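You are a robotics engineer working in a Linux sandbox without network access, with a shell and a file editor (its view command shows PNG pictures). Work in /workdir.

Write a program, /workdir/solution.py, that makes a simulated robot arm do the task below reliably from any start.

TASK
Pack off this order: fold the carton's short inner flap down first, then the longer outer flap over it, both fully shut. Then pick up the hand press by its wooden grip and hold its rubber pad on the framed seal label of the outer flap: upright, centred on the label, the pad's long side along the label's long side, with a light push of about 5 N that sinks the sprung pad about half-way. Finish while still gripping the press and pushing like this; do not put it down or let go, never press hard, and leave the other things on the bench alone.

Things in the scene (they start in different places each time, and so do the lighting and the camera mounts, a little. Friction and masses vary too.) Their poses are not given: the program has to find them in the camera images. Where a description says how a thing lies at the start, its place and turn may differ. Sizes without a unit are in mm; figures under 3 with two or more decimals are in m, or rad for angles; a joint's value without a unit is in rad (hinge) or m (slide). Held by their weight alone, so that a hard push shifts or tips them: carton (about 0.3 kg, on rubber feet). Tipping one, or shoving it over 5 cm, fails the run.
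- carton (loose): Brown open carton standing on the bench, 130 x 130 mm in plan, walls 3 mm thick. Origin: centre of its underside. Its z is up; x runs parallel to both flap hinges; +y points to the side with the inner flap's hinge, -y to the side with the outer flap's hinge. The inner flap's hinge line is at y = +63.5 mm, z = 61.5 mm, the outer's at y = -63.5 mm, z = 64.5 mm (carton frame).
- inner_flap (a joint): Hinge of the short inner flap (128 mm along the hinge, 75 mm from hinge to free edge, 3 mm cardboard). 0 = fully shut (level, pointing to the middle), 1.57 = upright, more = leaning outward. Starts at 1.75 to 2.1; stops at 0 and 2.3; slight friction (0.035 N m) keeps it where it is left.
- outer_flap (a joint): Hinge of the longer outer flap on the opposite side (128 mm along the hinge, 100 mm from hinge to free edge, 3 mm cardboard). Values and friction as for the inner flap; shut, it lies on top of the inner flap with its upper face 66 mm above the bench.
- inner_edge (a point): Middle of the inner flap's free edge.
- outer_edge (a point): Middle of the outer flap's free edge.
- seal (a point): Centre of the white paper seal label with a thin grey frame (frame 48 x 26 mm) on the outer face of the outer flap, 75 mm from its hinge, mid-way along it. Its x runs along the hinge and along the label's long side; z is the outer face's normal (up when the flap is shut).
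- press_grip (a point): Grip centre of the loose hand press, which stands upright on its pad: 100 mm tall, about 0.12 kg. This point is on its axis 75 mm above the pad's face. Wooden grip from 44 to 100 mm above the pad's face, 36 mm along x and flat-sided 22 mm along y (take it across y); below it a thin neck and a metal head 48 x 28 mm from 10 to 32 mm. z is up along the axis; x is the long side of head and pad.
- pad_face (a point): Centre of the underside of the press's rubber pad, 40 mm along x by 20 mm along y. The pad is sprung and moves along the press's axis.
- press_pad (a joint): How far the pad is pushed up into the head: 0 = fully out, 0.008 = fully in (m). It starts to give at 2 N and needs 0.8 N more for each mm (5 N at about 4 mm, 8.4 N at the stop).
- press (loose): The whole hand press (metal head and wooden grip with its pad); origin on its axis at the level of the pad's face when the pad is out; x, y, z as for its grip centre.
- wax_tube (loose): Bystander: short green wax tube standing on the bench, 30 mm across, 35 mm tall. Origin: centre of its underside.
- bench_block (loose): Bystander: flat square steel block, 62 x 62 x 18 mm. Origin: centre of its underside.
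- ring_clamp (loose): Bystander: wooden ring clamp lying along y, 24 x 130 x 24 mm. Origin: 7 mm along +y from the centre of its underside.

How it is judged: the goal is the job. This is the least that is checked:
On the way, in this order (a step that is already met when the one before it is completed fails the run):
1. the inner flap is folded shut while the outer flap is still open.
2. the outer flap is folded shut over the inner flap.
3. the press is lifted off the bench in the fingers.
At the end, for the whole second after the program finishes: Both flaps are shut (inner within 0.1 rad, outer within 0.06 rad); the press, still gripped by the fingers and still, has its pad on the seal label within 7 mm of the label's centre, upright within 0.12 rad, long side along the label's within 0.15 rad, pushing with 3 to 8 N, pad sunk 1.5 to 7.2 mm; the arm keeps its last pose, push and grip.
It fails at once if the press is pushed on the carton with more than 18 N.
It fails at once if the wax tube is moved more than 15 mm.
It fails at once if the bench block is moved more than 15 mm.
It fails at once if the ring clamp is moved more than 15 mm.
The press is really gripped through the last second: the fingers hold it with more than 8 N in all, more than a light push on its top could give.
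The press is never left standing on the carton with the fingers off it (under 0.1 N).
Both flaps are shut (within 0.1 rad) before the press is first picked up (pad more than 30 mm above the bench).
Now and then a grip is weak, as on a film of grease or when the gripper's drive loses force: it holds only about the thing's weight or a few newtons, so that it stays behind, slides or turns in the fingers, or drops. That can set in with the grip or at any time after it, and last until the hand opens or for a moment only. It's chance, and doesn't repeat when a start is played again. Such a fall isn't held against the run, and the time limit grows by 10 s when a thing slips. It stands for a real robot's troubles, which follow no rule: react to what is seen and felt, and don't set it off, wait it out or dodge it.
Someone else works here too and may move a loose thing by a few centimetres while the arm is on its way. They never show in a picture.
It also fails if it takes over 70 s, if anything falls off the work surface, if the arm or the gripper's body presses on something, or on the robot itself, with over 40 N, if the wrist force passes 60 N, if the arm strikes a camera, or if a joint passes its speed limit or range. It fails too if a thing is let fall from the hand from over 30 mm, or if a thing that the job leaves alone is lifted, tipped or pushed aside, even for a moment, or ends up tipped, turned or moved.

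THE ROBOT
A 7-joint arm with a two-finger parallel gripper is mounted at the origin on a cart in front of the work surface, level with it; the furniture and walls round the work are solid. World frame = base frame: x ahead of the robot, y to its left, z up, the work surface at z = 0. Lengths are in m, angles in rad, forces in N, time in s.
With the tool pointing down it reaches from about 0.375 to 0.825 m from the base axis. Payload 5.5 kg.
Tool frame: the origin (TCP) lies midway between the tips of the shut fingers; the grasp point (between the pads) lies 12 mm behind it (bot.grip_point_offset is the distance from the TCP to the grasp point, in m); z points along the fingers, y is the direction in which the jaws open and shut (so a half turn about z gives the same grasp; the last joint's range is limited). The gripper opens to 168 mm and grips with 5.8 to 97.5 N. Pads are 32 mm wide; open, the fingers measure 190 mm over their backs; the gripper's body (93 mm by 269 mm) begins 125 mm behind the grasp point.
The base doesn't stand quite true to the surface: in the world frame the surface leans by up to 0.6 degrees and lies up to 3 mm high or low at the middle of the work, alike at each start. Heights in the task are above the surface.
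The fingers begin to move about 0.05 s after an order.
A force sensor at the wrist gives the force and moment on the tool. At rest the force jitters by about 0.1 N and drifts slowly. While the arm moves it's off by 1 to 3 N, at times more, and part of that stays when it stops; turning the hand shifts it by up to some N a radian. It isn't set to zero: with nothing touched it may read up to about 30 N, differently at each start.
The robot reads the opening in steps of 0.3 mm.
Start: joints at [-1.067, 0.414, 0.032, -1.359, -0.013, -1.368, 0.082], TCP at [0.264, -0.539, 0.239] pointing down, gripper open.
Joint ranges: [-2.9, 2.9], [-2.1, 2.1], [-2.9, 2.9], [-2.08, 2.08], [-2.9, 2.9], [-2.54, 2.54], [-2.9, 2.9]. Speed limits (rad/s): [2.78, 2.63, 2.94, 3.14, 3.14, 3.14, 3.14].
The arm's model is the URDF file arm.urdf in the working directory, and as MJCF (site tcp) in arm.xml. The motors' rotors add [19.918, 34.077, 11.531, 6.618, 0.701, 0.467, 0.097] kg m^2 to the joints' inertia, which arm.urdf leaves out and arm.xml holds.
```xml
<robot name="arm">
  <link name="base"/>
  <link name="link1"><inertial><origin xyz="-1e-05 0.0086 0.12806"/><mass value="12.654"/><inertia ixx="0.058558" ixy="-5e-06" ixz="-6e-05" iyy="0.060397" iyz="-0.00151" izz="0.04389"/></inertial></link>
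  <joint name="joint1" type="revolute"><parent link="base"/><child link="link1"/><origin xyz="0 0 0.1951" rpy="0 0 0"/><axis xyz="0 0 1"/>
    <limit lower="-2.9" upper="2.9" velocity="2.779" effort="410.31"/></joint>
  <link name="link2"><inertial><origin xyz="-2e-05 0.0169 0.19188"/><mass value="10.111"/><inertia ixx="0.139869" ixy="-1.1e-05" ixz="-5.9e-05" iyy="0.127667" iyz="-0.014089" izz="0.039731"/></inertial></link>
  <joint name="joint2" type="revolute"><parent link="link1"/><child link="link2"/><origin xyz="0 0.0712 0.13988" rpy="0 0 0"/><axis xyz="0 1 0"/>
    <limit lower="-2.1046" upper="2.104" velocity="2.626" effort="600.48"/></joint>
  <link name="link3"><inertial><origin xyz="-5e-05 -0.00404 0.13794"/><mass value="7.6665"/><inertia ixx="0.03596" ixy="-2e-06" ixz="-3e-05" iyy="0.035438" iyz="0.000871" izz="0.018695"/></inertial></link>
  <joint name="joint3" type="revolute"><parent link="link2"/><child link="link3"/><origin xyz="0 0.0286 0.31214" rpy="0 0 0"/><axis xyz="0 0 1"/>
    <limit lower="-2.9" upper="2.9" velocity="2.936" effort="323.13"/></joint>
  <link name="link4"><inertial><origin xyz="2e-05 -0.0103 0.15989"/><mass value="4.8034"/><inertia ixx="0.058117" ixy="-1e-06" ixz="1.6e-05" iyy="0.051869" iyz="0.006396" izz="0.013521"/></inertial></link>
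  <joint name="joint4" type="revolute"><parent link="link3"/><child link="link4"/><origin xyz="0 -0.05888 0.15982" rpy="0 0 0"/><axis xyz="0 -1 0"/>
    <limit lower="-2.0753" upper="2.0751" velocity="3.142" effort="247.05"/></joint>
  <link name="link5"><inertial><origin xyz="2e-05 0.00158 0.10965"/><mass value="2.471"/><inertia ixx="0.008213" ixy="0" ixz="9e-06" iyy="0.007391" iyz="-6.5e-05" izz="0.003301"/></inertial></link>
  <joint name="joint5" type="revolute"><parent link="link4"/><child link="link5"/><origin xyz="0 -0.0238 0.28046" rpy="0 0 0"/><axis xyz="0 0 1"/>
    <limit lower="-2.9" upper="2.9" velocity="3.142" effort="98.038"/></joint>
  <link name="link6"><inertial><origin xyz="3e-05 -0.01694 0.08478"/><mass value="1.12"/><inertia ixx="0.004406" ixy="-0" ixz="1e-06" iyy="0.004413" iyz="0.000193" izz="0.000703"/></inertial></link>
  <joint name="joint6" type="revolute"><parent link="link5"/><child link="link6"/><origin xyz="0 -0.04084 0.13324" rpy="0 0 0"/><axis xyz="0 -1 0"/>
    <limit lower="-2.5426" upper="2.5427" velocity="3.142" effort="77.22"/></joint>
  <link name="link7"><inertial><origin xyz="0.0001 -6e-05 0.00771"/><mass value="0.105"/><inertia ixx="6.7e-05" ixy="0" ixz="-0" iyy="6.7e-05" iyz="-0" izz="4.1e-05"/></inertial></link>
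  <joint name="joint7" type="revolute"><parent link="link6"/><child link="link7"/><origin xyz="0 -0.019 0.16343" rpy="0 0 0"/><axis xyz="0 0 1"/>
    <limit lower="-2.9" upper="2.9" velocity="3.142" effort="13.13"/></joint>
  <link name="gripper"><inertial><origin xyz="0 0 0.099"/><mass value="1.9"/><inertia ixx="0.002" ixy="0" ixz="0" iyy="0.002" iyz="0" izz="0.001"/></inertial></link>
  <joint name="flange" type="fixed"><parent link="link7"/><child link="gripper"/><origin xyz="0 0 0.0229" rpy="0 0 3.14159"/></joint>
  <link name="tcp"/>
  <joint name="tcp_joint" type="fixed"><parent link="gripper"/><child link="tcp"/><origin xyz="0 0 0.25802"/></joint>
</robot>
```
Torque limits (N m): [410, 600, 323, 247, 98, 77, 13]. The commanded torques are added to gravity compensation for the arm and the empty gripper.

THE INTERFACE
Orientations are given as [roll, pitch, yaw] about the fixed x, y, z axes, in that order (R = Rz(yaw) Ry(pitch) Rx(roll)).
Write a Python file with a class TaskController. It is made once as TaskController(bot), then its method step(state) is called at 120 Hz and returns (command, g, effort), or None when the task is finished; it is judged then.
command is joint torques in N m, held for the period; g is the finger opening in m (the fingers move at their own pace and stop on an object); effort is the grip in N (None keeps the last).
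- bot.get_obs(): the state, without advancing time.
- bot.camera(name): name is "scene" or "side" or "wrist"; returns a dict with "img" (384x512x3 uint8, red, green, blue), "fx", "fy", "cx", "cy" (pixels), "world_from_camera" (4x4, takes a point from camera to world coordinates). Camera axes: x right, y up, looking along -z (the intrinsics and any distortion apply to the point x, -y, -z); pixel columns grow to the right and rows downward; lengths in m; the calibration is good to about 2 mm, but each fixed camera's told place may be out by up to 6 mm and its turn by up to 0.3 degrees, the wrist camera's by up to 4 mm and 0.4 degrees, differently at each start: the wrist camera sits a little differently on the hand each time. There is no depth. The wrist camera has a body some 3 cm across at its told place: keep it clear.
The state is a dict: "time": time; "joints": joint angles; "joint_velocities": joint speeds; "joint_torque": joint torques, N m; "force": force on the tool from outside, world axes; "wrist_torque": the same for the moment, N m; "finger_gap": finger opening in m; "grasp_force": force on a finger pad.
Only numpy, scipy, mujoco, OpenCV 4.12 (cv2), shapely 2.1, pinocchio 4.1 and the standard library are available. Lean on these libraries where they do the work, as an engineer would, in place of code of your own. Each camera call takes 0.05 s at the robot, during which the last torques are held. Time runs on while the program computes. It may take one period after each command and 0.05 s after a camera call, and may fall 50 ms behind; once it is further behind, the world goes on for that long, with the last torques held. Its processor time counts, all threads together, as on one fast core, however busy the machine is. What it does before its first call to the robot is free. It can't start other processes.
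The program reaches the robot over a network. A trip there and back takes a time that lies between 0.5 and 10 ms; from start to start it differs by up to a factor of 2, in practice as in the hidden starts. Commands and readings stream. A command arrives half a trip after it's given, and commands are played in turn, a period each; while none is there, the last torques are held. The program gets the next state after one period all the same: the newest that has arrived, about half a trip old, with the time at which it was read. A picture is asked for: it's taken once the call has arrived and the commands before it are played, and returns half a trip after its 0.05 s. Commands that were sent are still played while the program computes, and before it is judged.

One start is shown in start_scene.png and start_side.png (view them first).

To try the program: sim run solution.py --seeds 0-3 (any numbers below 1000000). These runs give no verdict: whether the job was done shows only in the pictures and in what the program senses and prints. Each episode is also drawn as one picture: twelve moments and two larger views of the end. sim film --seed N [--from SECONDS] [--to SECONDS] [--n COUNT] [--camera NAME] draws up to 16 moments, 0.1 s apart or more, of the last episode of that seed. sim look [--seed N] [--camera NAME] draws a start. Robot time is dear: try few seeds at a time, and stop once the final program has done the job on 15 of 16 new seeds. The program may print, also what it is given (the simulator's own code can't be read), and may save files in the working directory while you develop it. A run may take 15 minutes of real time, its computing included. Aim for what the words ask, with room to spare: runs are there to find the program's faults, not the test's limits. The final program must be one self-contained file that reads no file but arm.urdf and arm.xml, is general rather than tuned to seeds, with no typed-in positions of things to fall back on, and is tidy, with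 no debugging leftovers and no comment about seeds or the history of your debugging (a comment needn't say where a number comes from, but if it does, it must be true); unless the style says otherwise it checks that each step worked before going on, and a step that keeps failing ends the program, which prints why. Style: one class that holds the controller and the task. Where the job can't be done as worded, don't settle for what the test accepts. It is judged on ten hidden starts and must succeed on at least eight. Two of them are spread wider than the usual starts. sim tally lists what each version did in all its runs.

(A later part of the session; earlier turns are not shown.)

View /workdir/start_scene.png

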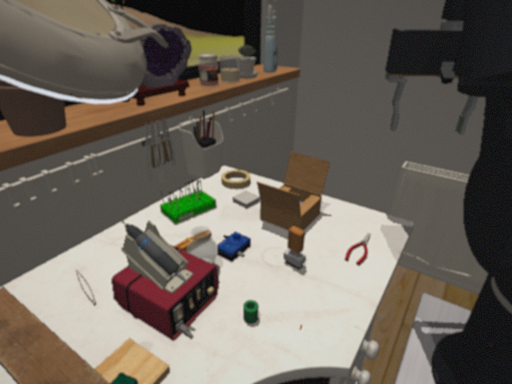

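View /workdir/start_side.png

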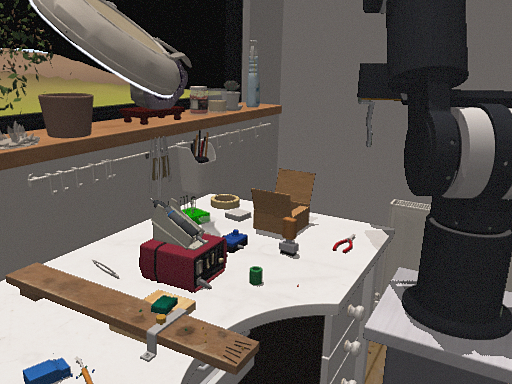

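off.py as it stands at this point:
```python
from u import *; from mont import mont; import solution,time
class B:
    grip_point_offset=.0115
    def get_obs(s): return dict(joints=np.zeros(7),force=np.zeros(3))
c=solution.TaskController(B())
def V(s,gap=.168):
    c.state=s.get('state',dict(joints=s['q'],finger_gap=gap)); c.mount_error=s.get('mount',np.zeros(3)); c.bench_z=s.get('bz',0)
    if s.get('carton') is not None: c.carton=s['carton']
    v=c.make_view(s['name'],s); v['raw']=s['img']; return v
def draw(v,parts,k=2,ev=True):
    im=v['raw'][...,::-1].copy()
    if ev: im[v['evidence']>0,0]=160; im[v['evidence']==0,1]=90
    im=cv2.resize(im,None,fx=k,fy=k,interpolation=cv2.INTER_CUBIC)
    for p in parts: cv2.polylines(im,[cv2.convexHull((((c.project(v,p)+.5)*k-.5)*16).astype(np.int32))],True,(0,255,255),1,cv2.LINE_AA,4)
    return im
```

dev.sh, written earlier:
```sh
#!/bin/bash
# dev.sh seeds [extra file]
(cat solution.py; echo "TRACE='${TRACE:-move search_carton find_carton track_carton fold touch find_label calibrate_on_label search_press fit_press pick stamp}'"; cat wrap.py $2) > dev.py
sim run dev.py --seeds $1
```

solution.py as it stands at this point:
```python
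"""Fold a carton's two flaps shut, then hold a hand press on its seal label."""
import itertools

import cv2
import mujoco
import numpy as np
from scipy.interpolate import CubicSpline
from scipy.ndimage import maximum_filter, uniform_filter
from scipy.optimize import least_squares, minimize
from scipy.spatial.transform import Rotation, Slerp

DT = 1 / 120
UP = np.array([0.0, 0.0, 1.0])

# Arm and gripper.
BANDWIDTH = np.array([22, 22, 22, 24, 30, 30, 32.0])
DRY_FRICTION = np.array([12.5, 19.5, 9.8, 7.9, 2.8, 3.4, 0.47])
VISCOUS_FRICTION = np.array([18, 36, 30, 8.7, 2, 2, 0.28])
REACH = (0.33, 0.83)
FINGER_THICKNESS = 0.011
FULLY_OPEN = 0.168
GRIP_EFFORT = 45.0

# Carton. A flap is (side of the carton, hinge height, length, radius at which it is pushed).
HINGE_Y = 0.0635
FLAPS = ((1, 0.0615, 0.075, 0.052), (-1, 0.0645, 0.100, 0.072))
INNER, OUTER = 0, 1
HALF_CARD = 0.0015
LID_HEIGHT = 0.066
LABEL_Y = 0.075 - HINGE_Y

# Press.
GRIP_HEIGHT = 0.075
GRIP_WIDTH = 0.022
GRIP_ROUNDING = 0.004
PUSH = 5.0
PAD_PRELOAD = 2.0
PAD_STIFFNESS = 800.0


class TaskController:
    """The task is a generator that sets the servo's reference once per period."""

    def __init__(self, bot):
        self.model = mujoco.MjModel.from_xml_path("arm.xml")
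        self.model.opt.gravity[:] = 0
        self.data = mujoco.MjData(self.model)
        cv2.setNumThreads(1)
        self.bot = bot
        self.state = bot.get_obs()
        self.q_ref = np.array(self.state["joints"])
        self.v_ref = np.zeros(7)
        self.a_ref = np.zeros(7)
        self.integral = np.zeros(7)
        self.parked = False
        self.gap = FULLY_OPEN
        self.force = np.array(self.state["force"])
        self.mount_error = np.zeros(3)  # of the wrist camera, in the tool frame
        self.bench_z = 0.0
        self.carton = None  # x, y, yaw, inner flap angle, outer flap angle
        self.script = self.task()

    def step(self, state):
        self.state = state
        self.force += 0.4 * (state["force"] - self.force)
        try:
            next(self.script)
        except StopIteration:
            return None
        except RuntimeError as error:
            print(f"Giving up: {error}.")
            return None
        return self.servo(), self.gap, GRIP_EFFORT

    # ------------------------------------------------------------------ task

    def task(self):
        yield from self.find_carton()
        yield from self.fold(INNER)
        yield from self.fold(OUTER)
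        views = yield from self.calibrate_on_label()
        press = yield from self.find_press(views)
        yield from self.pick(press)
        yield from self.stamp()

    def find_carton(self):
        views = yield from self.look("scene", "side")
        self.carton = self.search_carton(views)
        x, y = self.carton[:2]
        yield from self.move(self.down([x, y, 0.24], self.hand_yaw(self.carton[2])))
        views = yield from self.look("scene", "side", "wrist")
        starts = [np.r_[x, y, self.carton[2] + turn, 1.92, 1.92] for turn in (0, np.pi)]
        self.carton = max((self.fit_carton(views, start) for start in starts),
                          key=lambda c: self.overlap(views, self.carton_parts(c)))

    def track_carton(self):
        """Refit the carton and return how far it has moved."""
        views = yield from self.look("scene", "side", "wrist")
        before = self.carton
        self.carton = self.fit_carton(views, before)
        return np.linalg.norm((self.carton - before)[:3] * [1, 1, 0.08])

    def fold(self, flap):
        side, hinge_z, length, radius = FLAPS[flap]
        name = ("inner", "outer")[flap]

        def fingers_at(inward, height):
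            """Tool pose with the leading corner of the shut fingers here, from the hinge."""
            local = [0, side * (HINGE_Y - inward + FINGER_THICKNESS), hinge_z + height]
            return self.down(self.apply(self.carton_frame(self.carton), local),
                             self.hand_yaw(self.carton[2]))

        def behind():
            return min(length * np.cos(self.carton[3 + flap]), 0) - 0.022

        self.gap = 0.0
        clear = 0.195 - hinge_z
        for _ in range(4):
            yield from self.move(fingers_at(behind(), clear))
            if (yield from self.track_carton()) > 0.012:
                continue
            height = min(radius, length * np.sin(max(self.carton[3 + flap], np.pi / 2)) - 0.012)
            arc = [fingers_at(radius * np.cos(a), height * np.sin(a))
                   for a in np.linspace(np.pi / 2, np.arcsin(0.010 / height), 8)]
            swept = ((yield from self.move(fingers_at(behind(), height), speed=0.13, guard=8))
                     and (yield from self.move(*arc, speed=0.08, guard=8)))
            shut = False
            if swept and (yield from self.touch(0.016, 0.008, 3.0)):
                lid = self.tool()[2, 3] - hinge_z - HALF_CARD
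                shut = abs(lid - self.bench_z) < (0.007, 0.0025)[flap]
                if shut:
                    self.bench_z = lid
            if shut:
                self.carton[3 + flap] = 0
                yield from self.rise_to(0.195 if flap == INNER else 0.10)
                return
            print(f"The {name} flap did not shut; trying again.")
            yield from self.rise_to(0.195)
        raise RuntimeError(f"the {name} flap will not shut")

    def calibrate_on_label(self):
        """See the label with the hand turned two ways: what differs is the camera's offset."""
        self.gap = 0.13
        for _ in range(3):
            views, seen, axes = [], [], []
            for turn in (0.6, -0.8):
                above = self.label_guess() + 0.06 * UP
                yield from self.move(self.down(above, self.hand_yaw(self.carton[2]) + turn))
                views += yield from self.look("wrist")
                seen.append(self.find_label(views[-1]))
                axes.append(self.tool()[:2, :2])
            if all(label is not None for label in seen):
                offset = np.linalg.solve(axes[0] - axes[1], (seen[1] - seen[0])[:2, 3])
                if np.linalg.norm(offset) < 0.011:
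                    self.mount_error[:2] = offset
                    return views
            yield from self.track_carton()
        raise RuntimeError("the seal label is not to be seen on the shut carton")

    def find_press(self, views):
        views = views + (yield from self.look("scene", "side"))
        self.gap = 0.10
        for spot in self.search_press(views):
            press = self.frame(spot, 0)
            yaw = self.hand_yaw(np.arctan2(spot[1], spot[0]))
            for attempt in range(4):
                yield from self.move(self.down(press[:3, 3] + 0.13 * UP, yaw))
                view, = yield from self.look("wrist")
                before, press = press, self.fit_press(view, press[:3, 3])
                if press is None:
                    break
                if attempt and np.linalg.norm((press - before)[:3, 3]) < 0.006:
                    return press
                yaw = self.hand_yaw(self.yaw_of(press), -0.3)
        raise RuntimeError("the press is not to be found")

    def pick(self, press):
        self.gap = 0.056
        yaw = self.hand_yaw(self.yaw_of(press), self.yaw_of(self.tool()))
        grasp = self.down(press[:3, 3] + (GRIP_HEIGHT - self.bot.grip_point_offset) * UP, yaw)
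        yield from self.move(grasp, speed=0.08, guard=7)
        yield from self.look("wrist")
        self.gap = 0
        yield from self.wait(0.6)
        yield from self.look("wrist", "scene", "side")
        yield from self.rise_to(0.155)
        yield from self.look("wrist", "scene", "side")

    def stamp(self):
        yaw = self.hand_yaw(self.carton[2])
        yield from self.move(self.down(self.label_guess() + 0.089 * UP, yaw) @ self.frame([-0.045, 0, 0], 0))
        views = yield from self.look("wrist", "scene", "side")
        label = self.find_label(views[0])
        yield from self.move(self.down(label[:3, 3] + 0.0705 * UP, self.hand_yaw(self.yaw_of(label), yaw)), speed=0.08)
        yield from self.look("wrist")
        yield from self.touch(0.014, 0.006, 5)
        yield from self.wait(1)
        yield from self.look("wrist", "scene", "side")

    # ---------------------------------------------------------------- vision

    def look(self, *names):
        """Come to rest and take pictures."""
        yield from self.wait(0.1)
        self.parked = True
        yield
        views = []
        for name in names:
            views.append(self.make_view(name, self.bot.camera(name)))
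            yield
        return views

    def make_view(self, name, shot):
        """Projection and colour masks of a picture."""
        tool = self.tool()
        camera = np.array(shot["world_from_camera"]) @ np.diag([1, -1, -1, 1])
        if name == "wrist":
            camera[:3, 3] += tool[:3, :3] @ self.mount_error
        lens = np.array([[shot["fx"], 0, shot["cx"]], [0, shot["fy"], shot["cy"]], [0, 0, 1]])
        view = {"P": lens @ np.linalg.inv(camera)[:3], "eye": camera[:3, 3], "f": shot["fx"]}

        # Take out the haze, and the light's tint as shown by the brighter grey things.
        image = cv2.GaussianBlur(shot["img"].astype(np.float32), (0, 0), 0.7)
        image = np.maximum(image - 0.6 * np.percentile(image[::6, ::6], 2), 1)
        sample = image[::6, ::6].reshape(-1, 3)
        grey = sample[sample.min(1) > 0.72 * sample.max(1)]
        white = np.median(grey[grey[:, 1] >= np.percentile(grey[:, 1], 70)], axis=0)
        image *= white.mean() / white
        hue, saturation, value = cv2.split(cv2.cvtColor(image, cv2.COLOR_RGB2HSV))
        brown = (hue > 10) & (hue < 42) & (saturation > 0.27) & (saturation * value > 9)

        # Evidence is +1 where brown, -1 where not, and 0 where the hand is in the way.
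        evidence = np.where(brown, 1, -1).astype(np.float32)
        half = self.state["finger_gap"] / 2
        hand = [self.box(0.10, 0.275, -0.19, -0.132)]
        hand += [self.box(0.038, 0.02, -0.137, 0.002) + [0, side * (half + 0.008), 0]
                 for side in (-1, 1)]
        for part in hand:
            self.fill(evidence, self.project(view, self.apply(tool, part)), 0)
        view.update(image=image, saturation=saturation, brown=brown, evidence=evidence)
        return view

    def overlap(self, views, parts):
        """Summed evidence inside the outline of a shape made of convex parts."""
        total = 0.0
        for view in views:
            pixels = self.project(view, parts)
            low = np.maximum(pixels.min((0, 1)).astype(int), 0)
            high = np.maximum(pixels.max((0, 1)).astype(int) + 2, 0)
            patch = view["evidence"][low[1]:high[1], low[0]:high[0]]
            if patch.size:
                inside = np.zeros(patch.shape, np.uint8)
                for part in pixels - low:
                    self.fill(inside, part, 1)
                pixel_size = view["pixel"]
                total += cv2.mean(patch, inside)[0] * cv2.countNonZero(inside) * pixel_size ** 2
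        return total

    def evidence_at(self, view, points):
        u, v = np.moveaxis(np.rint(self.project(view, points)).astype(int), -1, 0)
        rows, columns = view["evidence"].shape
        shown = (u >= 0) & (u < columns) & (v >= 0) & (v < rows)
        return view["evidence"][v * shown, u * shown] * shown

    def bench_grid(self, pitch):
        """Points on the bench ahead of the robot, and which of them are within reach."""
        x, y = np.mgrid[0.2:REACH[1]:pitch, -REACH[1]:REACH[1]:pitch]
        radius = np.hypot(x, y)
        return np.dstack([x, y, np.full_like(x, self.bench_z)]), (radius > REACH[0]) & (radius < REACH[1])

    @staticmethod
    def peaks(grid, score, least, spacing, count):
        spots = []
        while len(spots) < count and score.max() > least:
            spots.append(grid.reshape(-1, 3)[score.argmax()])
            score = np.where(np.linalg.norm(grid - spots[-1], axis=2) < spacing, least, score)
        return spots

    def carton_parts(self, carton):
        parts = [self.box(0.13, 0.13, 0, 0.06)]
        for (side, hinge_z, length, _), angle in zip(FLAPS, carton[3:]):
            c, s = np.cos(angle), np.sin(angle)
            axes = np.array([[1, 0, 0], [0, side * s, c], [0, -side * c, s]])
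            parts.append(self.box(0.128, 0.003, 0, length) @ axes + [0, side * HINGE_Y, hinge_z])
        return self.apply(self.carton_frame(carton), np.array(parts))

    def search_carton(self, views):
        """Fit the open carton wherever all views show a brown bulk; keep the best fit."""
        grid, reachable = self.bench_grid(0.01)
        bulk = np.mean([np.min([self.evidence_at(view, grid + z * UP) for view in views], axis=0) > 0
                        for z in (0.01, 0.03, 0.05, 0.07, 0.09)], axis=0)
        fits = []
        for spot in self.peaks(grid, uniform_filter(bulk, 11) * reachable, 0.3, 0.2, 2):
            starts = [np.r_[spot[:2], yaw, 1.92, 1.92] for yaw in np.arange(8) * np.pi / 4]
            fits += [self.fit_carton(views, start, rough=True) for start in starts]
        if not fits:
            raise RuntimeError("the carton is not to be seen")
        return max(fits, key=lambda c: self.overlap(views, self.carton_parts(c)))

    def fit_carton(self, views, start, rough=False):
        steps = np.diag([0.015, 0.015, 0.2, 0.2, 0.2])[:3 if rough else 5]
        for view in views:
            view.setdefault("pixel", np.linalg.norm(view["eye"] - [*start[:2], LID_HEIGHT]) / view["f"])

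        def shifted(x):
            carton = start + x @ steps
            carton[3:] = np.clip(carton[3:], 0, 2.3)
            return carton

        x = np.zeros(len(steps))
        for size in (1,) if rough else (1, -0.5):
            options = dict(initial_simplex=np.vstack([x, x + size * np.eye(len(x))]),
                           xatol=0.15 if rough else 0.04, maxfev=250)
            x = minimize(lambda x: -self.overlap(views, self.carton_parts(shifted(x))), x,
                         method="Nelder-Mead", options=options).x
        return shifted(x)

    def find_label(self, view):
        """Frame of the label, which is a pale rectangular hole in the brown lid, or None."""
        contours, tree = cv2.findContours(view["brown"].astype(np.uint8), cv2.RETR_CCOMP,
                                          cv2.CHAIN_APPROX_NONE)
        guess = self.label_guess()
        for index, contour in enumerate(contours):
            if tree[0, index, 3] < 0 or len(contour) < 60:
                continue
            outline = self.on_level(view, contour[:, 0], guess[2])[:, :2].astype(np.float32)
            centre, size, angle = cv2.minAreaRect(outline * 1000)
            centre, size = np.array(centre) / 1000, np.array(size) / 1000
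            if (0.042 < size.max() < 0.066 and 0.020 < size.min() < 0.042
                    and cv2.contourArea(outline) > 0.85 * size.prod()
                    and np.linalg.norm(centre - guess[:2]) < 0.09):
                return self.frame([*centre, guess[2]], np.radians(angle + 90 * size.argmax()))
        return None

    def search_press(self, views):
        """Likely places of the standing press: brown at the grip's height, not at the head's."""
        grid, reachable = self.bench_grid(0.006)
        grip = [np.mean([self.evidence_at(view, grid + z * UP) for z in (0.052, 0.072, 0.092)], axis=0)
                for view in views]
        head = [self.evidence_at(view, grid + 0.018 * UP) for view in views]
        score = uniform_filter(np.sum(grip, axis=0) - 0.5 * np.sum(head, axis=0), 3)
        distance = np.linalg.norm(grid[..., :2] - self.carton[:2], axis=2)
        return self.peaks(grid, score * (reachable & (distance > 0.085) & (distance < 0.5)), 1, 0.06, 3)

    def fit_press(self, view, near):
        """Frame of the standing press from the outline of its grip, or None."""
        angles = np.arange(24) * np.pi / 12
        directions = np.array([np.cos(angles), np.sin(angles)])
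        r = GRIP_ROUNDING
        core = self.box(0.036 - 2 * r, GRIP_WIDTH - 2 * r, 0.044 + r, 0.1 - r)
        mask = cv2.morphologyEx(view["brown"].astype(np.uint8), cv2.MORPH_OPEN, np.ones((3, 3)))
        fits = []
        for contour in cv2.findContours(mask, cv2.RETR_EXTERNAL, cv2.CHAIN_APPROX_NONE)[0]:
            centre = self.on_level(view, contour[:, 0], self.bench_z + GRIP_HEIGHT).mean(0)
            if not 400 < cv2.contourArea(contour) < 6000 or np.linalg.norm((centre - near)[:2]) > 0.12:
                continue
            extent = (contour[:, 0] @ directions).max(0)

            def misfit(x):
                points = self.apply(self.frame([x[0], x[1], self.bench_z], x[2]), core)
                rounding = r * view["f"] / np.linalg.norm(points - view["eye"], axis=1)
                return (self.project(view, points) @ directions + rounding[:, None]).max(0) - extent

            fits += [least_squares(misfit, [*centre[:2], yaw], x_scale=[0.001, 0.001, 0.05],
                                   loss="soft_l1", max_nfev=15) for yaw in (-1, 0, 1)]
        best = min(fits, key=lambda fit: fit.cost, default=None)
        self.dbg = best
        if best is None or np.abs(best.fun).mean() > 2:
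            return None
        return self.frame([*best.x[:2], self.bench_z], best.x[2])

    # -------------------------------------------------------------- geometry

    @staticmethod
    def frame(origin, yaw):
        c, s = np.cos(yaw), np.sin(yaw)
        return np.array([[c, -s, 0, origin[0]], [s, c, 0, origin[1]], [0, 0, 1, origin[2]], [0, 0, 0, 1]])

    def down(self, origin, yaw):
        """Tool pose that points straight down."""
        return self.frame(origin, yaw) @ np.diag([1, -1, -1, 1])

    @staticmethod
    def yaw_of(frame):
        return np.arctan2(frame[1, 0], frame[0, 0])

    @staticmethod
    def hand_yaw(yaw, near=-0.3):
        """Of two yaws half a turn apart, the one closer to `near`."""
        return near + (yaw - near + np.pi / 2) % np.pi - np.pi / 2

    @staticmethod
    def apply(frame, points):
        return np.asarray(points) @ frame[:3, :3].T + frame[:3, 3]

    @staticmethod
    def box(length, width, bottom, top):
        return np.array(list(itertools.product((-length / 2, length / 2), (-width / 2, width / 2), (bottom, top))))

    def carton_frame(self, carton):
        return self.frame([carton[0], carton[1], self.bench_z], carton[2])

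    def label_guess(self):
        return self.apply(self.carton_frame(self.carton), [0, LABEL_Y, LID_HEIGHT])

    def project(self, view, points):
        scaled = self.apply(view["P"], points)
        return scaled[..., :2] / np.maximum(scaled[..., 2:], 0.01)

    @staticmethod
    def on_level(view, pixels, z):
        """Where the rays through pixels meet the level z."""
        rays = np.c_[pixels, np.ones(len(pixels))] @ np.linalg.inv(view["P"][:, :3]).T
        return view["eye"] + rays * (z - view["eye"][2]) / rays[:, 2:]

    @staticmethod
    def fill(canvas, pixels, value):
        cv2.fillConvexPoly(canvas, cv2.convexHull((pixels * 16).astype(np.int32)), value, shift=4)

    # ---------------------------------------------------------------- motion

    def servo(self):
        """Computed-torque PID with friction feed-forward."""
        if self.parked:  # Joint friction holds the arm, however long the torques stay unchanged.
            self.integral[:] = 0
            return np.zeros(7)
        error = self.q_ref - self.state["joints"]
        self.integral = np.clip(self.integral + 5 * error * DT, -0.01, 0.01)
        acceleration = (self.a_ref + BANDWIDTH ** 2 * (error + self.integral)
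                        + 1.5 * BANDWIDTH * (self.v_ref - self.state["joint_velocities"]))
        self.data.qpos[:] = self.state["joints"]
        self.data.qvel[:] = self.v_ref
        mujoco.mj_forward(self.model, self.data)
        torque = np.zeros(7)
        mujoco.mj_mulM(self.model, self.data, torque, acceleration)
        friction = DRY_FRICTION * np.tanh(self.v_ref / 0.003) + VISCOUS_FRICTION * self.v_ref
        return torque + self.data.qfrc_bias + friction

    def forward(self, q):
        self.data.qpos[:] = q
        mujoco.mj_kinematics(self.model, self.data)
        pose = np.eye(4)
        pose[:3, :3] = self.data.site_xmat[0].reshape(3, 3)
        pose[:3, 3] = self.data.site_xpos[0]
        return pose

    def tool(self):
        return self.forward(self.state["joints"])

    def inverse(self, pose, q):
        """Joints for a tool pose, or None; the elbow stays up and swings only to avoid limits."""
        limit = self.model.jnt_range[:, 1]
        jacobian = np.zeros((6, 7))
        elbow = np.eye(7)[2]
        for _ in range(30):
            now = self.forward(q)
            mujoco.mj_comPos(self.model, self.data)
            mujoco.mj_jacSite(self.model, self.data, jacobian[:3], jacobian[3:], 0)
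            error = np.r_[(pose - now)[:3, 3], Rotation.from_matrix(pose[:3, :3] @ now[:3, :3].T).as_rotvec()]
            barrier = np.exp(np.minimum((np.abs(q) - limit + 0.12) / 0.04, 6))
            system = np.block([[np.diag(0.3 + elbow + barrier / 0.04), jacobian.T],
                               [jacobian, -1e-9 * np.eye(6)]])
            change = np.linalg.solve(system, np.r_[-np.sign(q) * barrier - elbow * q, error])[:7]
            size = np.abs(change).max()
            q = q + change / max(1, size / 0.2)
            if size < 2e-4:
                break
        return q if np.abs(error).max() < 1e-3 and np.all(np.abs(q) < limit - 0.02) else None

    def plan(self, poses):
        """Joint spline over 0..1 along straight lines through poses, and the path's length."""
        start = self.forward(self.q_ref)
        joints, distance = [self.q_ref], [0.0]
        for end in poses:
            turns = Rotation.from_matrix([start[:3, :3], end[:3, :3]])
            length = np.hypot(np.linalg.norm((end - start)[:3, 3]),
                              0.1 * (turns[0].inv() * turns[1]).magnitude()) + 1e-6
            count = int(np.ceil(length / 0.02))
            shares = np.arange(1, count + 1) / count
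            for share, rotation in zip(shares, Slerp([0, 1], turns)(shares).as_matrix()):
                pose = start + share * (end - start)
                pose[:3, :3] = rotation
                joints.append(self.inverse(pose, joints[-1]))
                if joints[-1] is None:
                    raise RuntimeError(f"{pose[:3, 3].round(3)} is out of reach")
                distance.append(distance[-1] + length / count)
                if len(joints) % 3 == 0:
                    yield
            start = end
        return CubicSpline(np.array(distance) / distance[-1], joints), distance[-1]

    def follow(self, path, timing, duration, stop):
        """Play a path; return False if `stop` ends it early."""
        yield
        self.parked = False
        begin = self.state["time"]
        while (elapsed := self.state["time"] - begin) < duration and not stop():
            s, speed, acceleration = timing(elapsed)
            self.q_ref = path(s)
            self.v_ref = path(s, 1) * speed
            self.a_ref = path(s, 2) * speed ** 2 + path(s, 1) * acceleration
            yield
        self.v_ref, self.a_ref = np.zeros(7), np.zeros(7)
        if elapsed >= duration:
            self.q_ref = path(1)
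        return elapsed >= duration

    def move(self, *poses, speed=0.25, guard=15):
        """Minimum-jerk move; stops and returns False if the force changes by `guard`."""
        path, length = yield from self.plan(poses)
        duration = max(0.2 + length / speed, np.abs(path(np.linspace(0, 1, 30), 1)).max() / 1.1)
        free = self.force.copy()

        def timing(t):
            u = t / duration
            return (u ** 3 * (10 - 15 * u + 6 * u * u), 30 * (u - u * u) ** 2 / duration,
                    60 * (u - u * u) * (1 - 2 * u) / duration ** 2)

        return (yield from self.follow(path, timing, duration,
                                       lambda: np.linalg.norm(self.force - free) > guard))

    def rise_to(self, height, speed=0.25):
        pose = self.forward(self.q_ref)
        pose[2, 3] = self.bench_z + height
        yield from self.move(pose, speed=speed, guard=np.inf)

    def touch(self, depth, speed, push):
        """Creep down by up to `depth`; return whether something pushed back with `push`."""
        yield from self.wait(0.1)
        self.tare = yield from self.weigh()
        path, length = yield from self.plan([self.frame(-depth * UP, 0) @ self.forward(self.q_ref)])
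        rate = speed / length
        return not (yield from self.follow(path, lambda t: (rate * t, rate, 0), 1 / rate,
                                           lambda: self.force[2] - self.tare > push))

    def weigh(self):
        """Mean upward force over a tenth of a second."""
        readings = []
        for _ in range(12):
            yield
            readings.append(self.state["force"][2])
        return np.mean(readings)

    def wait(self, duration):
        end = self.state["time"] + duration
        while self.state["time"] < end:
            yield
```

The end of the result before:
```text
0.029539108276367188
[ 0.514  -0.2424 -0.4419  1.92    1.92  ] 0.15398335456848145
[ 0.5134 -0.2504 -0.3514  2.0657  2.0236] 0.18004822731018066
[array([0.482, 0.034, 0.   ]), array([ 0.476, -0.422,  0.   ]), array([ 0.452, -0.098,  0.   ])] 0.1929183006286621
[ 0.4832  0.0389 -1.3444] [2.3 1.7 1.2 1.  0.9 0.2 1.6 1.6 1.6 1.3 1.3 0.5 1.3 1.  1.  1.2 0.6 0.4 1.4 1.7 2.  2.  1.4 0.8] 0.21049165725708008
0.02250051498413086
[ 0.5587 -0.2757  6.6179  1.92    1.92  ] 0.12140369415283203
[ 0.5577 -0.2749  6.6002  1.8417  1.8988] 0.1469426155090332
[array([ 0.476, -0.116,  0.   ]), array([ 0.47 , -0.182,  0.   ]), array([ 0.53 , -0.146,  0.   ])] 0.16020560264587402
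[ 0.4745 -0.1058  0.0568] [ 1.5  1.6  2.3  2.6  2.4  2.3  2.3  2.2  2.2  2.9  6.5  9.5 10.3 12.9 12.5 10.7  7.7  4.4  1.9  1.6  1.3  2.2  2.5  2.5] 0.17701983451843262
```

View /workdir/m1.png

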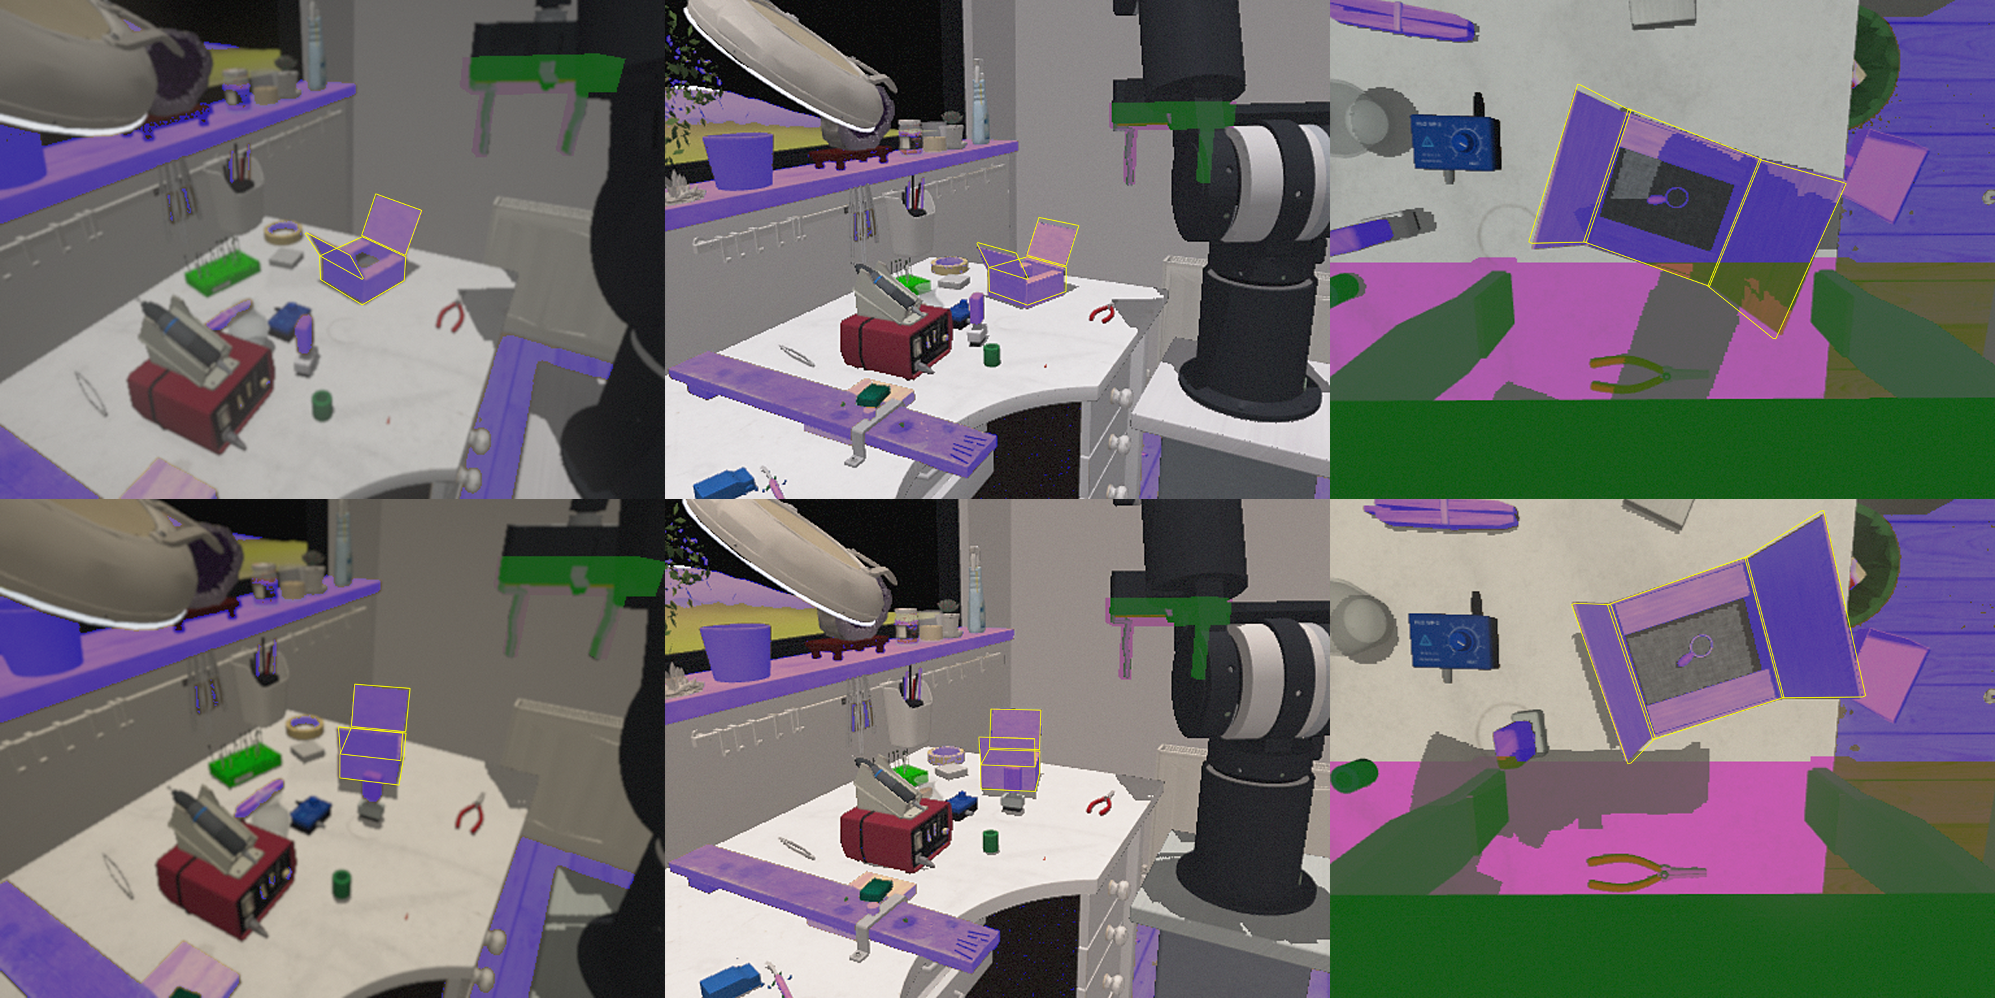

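```bash
cd /workdir; python3 -c "
from off import *
for f,r,cs in (('data/s0.pkl',165,range(162,226,4)),('data/s1.pkl',172,range(320,372,3))):
  log,sh=pickle.load(open(f,'rb'))
  v=V(sh[6],.08);h=cv2.cvtColor(v['image'],cv2.COLOR_RGB2HSV)
  for u in cs: print(u,sh[6]['img'][r,u],h[r,u].round(2))
  print('red',h[100,80],h[100,115]); v=V(sh[2],.08);h=cv2.cvtColor(v['image'],cv2.COLOR_RGB2HSV)[265:310,190:250];print(np.percentile((h[h[...,1]>.3][:,0]+180)%360-180,[5,50,95]))
"
```

```text
162 [165 166 161] [ 58.21   0.   154.39]
166 [106  73  46] [ 26.46   0.5  101.49]
170 [125  82  47] [ 26.87   0.68 114.25]
174 [127  83  45] [ 27.53   0.7  115.57]
178 [126  84  43] [ 27.65   0.71 116.93]
182 [128  86  51] [ 26.85   0.68 115.33]
186 [121  81  42] [ 27.92   0.7  109.09]
190 [121  79  48] [ 26.53   0.68 108.69]
194 [124  84  47] [ 28.19   0.69 113.31]
198 [131  87  52] [ 27.32   0.69 116.52]
202 [117  73  38] [ 26.86   0.7  106.76]
206 [71 49 28] [28.03  0.7  64.4 ]
210 [60 40 23] [28.56  0.76 48.06]
214 [75 71 66] [26.47  0.21 63.36]
218 [90 91 90] [240.63   0.02  78.39]
222 [77 77 77] [265.94   0.01  71.03]
red [349.4948   0.7335  87.047 ] [347.6705   0.8006  39.1331]
[-7.1679 -3.021   1.66  ]
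320 [86 85 76] [90.99  0.02 75.3 ]
323 [81 82 75] [173.73   0.03  69.74]
326 [98 95 89] [176.4    0.03  81.55]
329 [85 78 63] [34.68  0.15 70.44]
332 [76 62 53] [16.81  0.23 59.79]
335 [73 58 51] [19.21  0.24 58.21]
338 [74 64 53] [26.77  0.24 59.07]
341 [80 68 58] [22.7   0.25 63.84]
344 [108  78  60] [22.07  0.44 89.65]
347 [126  88  57] [ 23.71   0.52 106.38]
350 [133  90  62] [ 24.17   0.53 112.4 ]
353 [132  91  65] [ 23.33   0.51 112.72]
356 [132  94  65] [ 24.53   0.51 114.79]
359 [140  95  63] [ 23.82   0.54 120.92]
362 [141  96  67] [ 23.71   0.54 120.55]
365 [129  89  61] [ 23.45   0.45 110.51]
368 [189 184 166] [ 80.42   0.01 163.38]
371 [182 177 162] [135.48   0.01 163.09]
red [352.0419   0.7536  88.5146] [350.3087   0.6786  48.1532]
[-151.7696   -2.6362   -0.2888]
```

```bash
cd /workdir; python3 - <<'E'
s=open('solution.py').read()
s=s.replace('''        brown = (hue > 10) & (hue < 42) & (saturation > 0.27) & (saturation * value > 9)
''','''        brownness = saturation * ((hue > 8) & (hue < 42) & (saturation * value > 7))
        brown = brownness > 0.26
''')
s=s.replace('''        hand = [self.box(0.10, 0.275, -0.19, -0.132)]
        hand += [self.box(0.038, 0.02, -0.137, 0.002) + [0, side * (half + 0.008), 0]
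                 for side in (-1, 1)]
''','''        hand = [self.box(0.034, 0.02, -0.137, 0.002) + [0, side * (half + 0.008), 0]
                for side in (-1, 1)]
        if name == "wrist":
            evidence[WRIST_VIEW_ROWS:] = 0
        else:
            hand.append(self.box(0.10, 0.275, -0.25, -0.132))
''')
s=s.replace("saturation=saturation,","brownness=brownness,").replace("GRIP_EFFORT = 45.0\n","GRIP_EFFORT = 45.0\nWRIST_VIEW_ROWS = 275  # The gripper's body fills the wrist picture below this row.\n")
s=s.replace('''        mask = cv2.morphologyEx(view["brown"].astype(np.uint8), cv2.MORPH_OPEN, np.ones((3, 3)))
        fits = []
        for contour in cv2.findContours(mask, cv2.RETR_EXTERNAL, cv2.CHAIN_APPROX_NONE)[0]:
''','''        contours, fits = [], []
        for level in (0.14, 0.22, 0.32):  # Sheen pales the wood, and shadows can be brownish.
            mask = cv2.morphologyEx(np.uint8(view["brownness"] > level), cv2.MORPH_OPEN, np.ones((3, 3)))
            contours += cv2.findContours(mask, cv2.RETR_EXTERNAL, cv2.CHAIN_APPROX_NONE)[0]
        for contour in contours:
''').replace("extent = (contour[:, 0] @ directions).max(0)","extent = (contour[:, 0] @ directions).max(0) + 0.8")
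open('solution.py','w').write(s)
E
./dev.sh 0-1
```

```text
seed 0: ran (30.38 s, 0.24 s of it while the program computed)
  peaks (forces smoothed over 0.04 s; joint_speed as a share of its limit): {'wrist_N': 6.98, 'joint_speed': 0.66}
  printed:
    0.2 search_carton [ 0.5131 -0.2434  5.8511  1.92    1.92  ] 
    2.5 find_carton - [ 0.5128 -0.25    5.9569  2.0752  2.0371]
    3.6 track_carton 0.0006814319024932904 [ 0.5132 -0.2506  5.9569  2.0757  2.1175]
    7.6 touch True z 0.0630
    8.3 fold - bz 0.0000
    9.6 track_carton 0.004468307148675375 [ 0.5126 -0.2462  5.9628  0.      2.0954]
    13.9 touch True z 0.0660
    14.3 fold - bz 0.0000
    15.0 find_label [ 0.5166 -0.2397  0.066 ] rpy [0.     0.     2.8255] 
    16.5 find_label [ 0.5193 -0.2356  0.066 ] rpy [0.     0.     2.8258] 
    16.5 calibrate_on_label views [0.0038 0.0006 0.    ]
    16.7 search_press [array([0.482, 0.04 , 0.   ]), array([ 0.416, -0.188,  0.   ]), array([ 0.434, -0.122,  0.   ])] 
    18.4 fit_press [0.4871 0.0384 0.    ] rpy [ 0.      0.     -1.3657] 
    19.9 fit_press [0.4869 0.0378 0.    ] rpy [0.     0.     1.8166] 
    22.9 pick - 
    24.6 find_label [ 0.5203 -0.2387  0.066 ] rpy [0.     0.     2.8316] 
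    27.7 touch True z 0.1257
    29.0 stamp - 
    data/r95482.pkl
seed 1: ran (27.73 s, 0.23 s of it while the program computed)
  peaks (forces smoothed over 0.04 s; joint_speed as a share of its limit): {'wrist_N': 7.03, 'joint_speed': 0.66}
  printed:
    0.2 search_carton [ 0.5586 -0.2752  0.3344  1.92    1.92  ] 
    2.6 find_carton - [ 0.5578 -0.2756  0.3162  1.8355  1.895 ]
    3.6 track_carton 0.00040931422993371934 [ 0.5577 -0.2759  0.3125  1.8442  1.9577]
    7.4 touch True z 0.0632
    8.2 fold - bz 0.0002
    9.3 track_carton 0.0008500435119896872 [ 0.5575 -0.2751  0.315   0.      1.9092]
    13.5 touch True z 0.0662
    13.8 fold - bz 0.0002
    14.6 find_label [ 0.5529 -0.2681  0.0662] rpy [0.     0.     0.2983] 
    16.0 find_label [ 0.5568 -0.2631  0.0662] rpy [0.    0.    0.295] 
    16.0 calibrate_on_label views [0.0031 0.0038 0.    ]
    16.3 search_press [array([ 0.482 , -0.11  ,  0.0002]), array([ 0.536 , -0.146 ,  0.0002]), array([ 0.47  , -0.182 ,  0.0002])] 
    17.4 fit_press [ 0.4782 -0.1094  0.0002] rpy [0.     0.     0.1252] 
    17.9 fit_press [ 0.478  -0.1094  0.0002] rpy [0.     0.     0.1217] 
    20.9 pick - 
    22.1 find_label [ 0.5578 -0.2681  0.0662] rpy [0.     0.     0.3062] 
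    25.1 touch True z 0.1265
    26.4 stamp - 
    data/r57064.pkl
seed 0 drawn, picture: /workdir/pics/film_5_0.png
seed 1 drawn, picture: /workdir/pics/film_5_1.png
2 run
```

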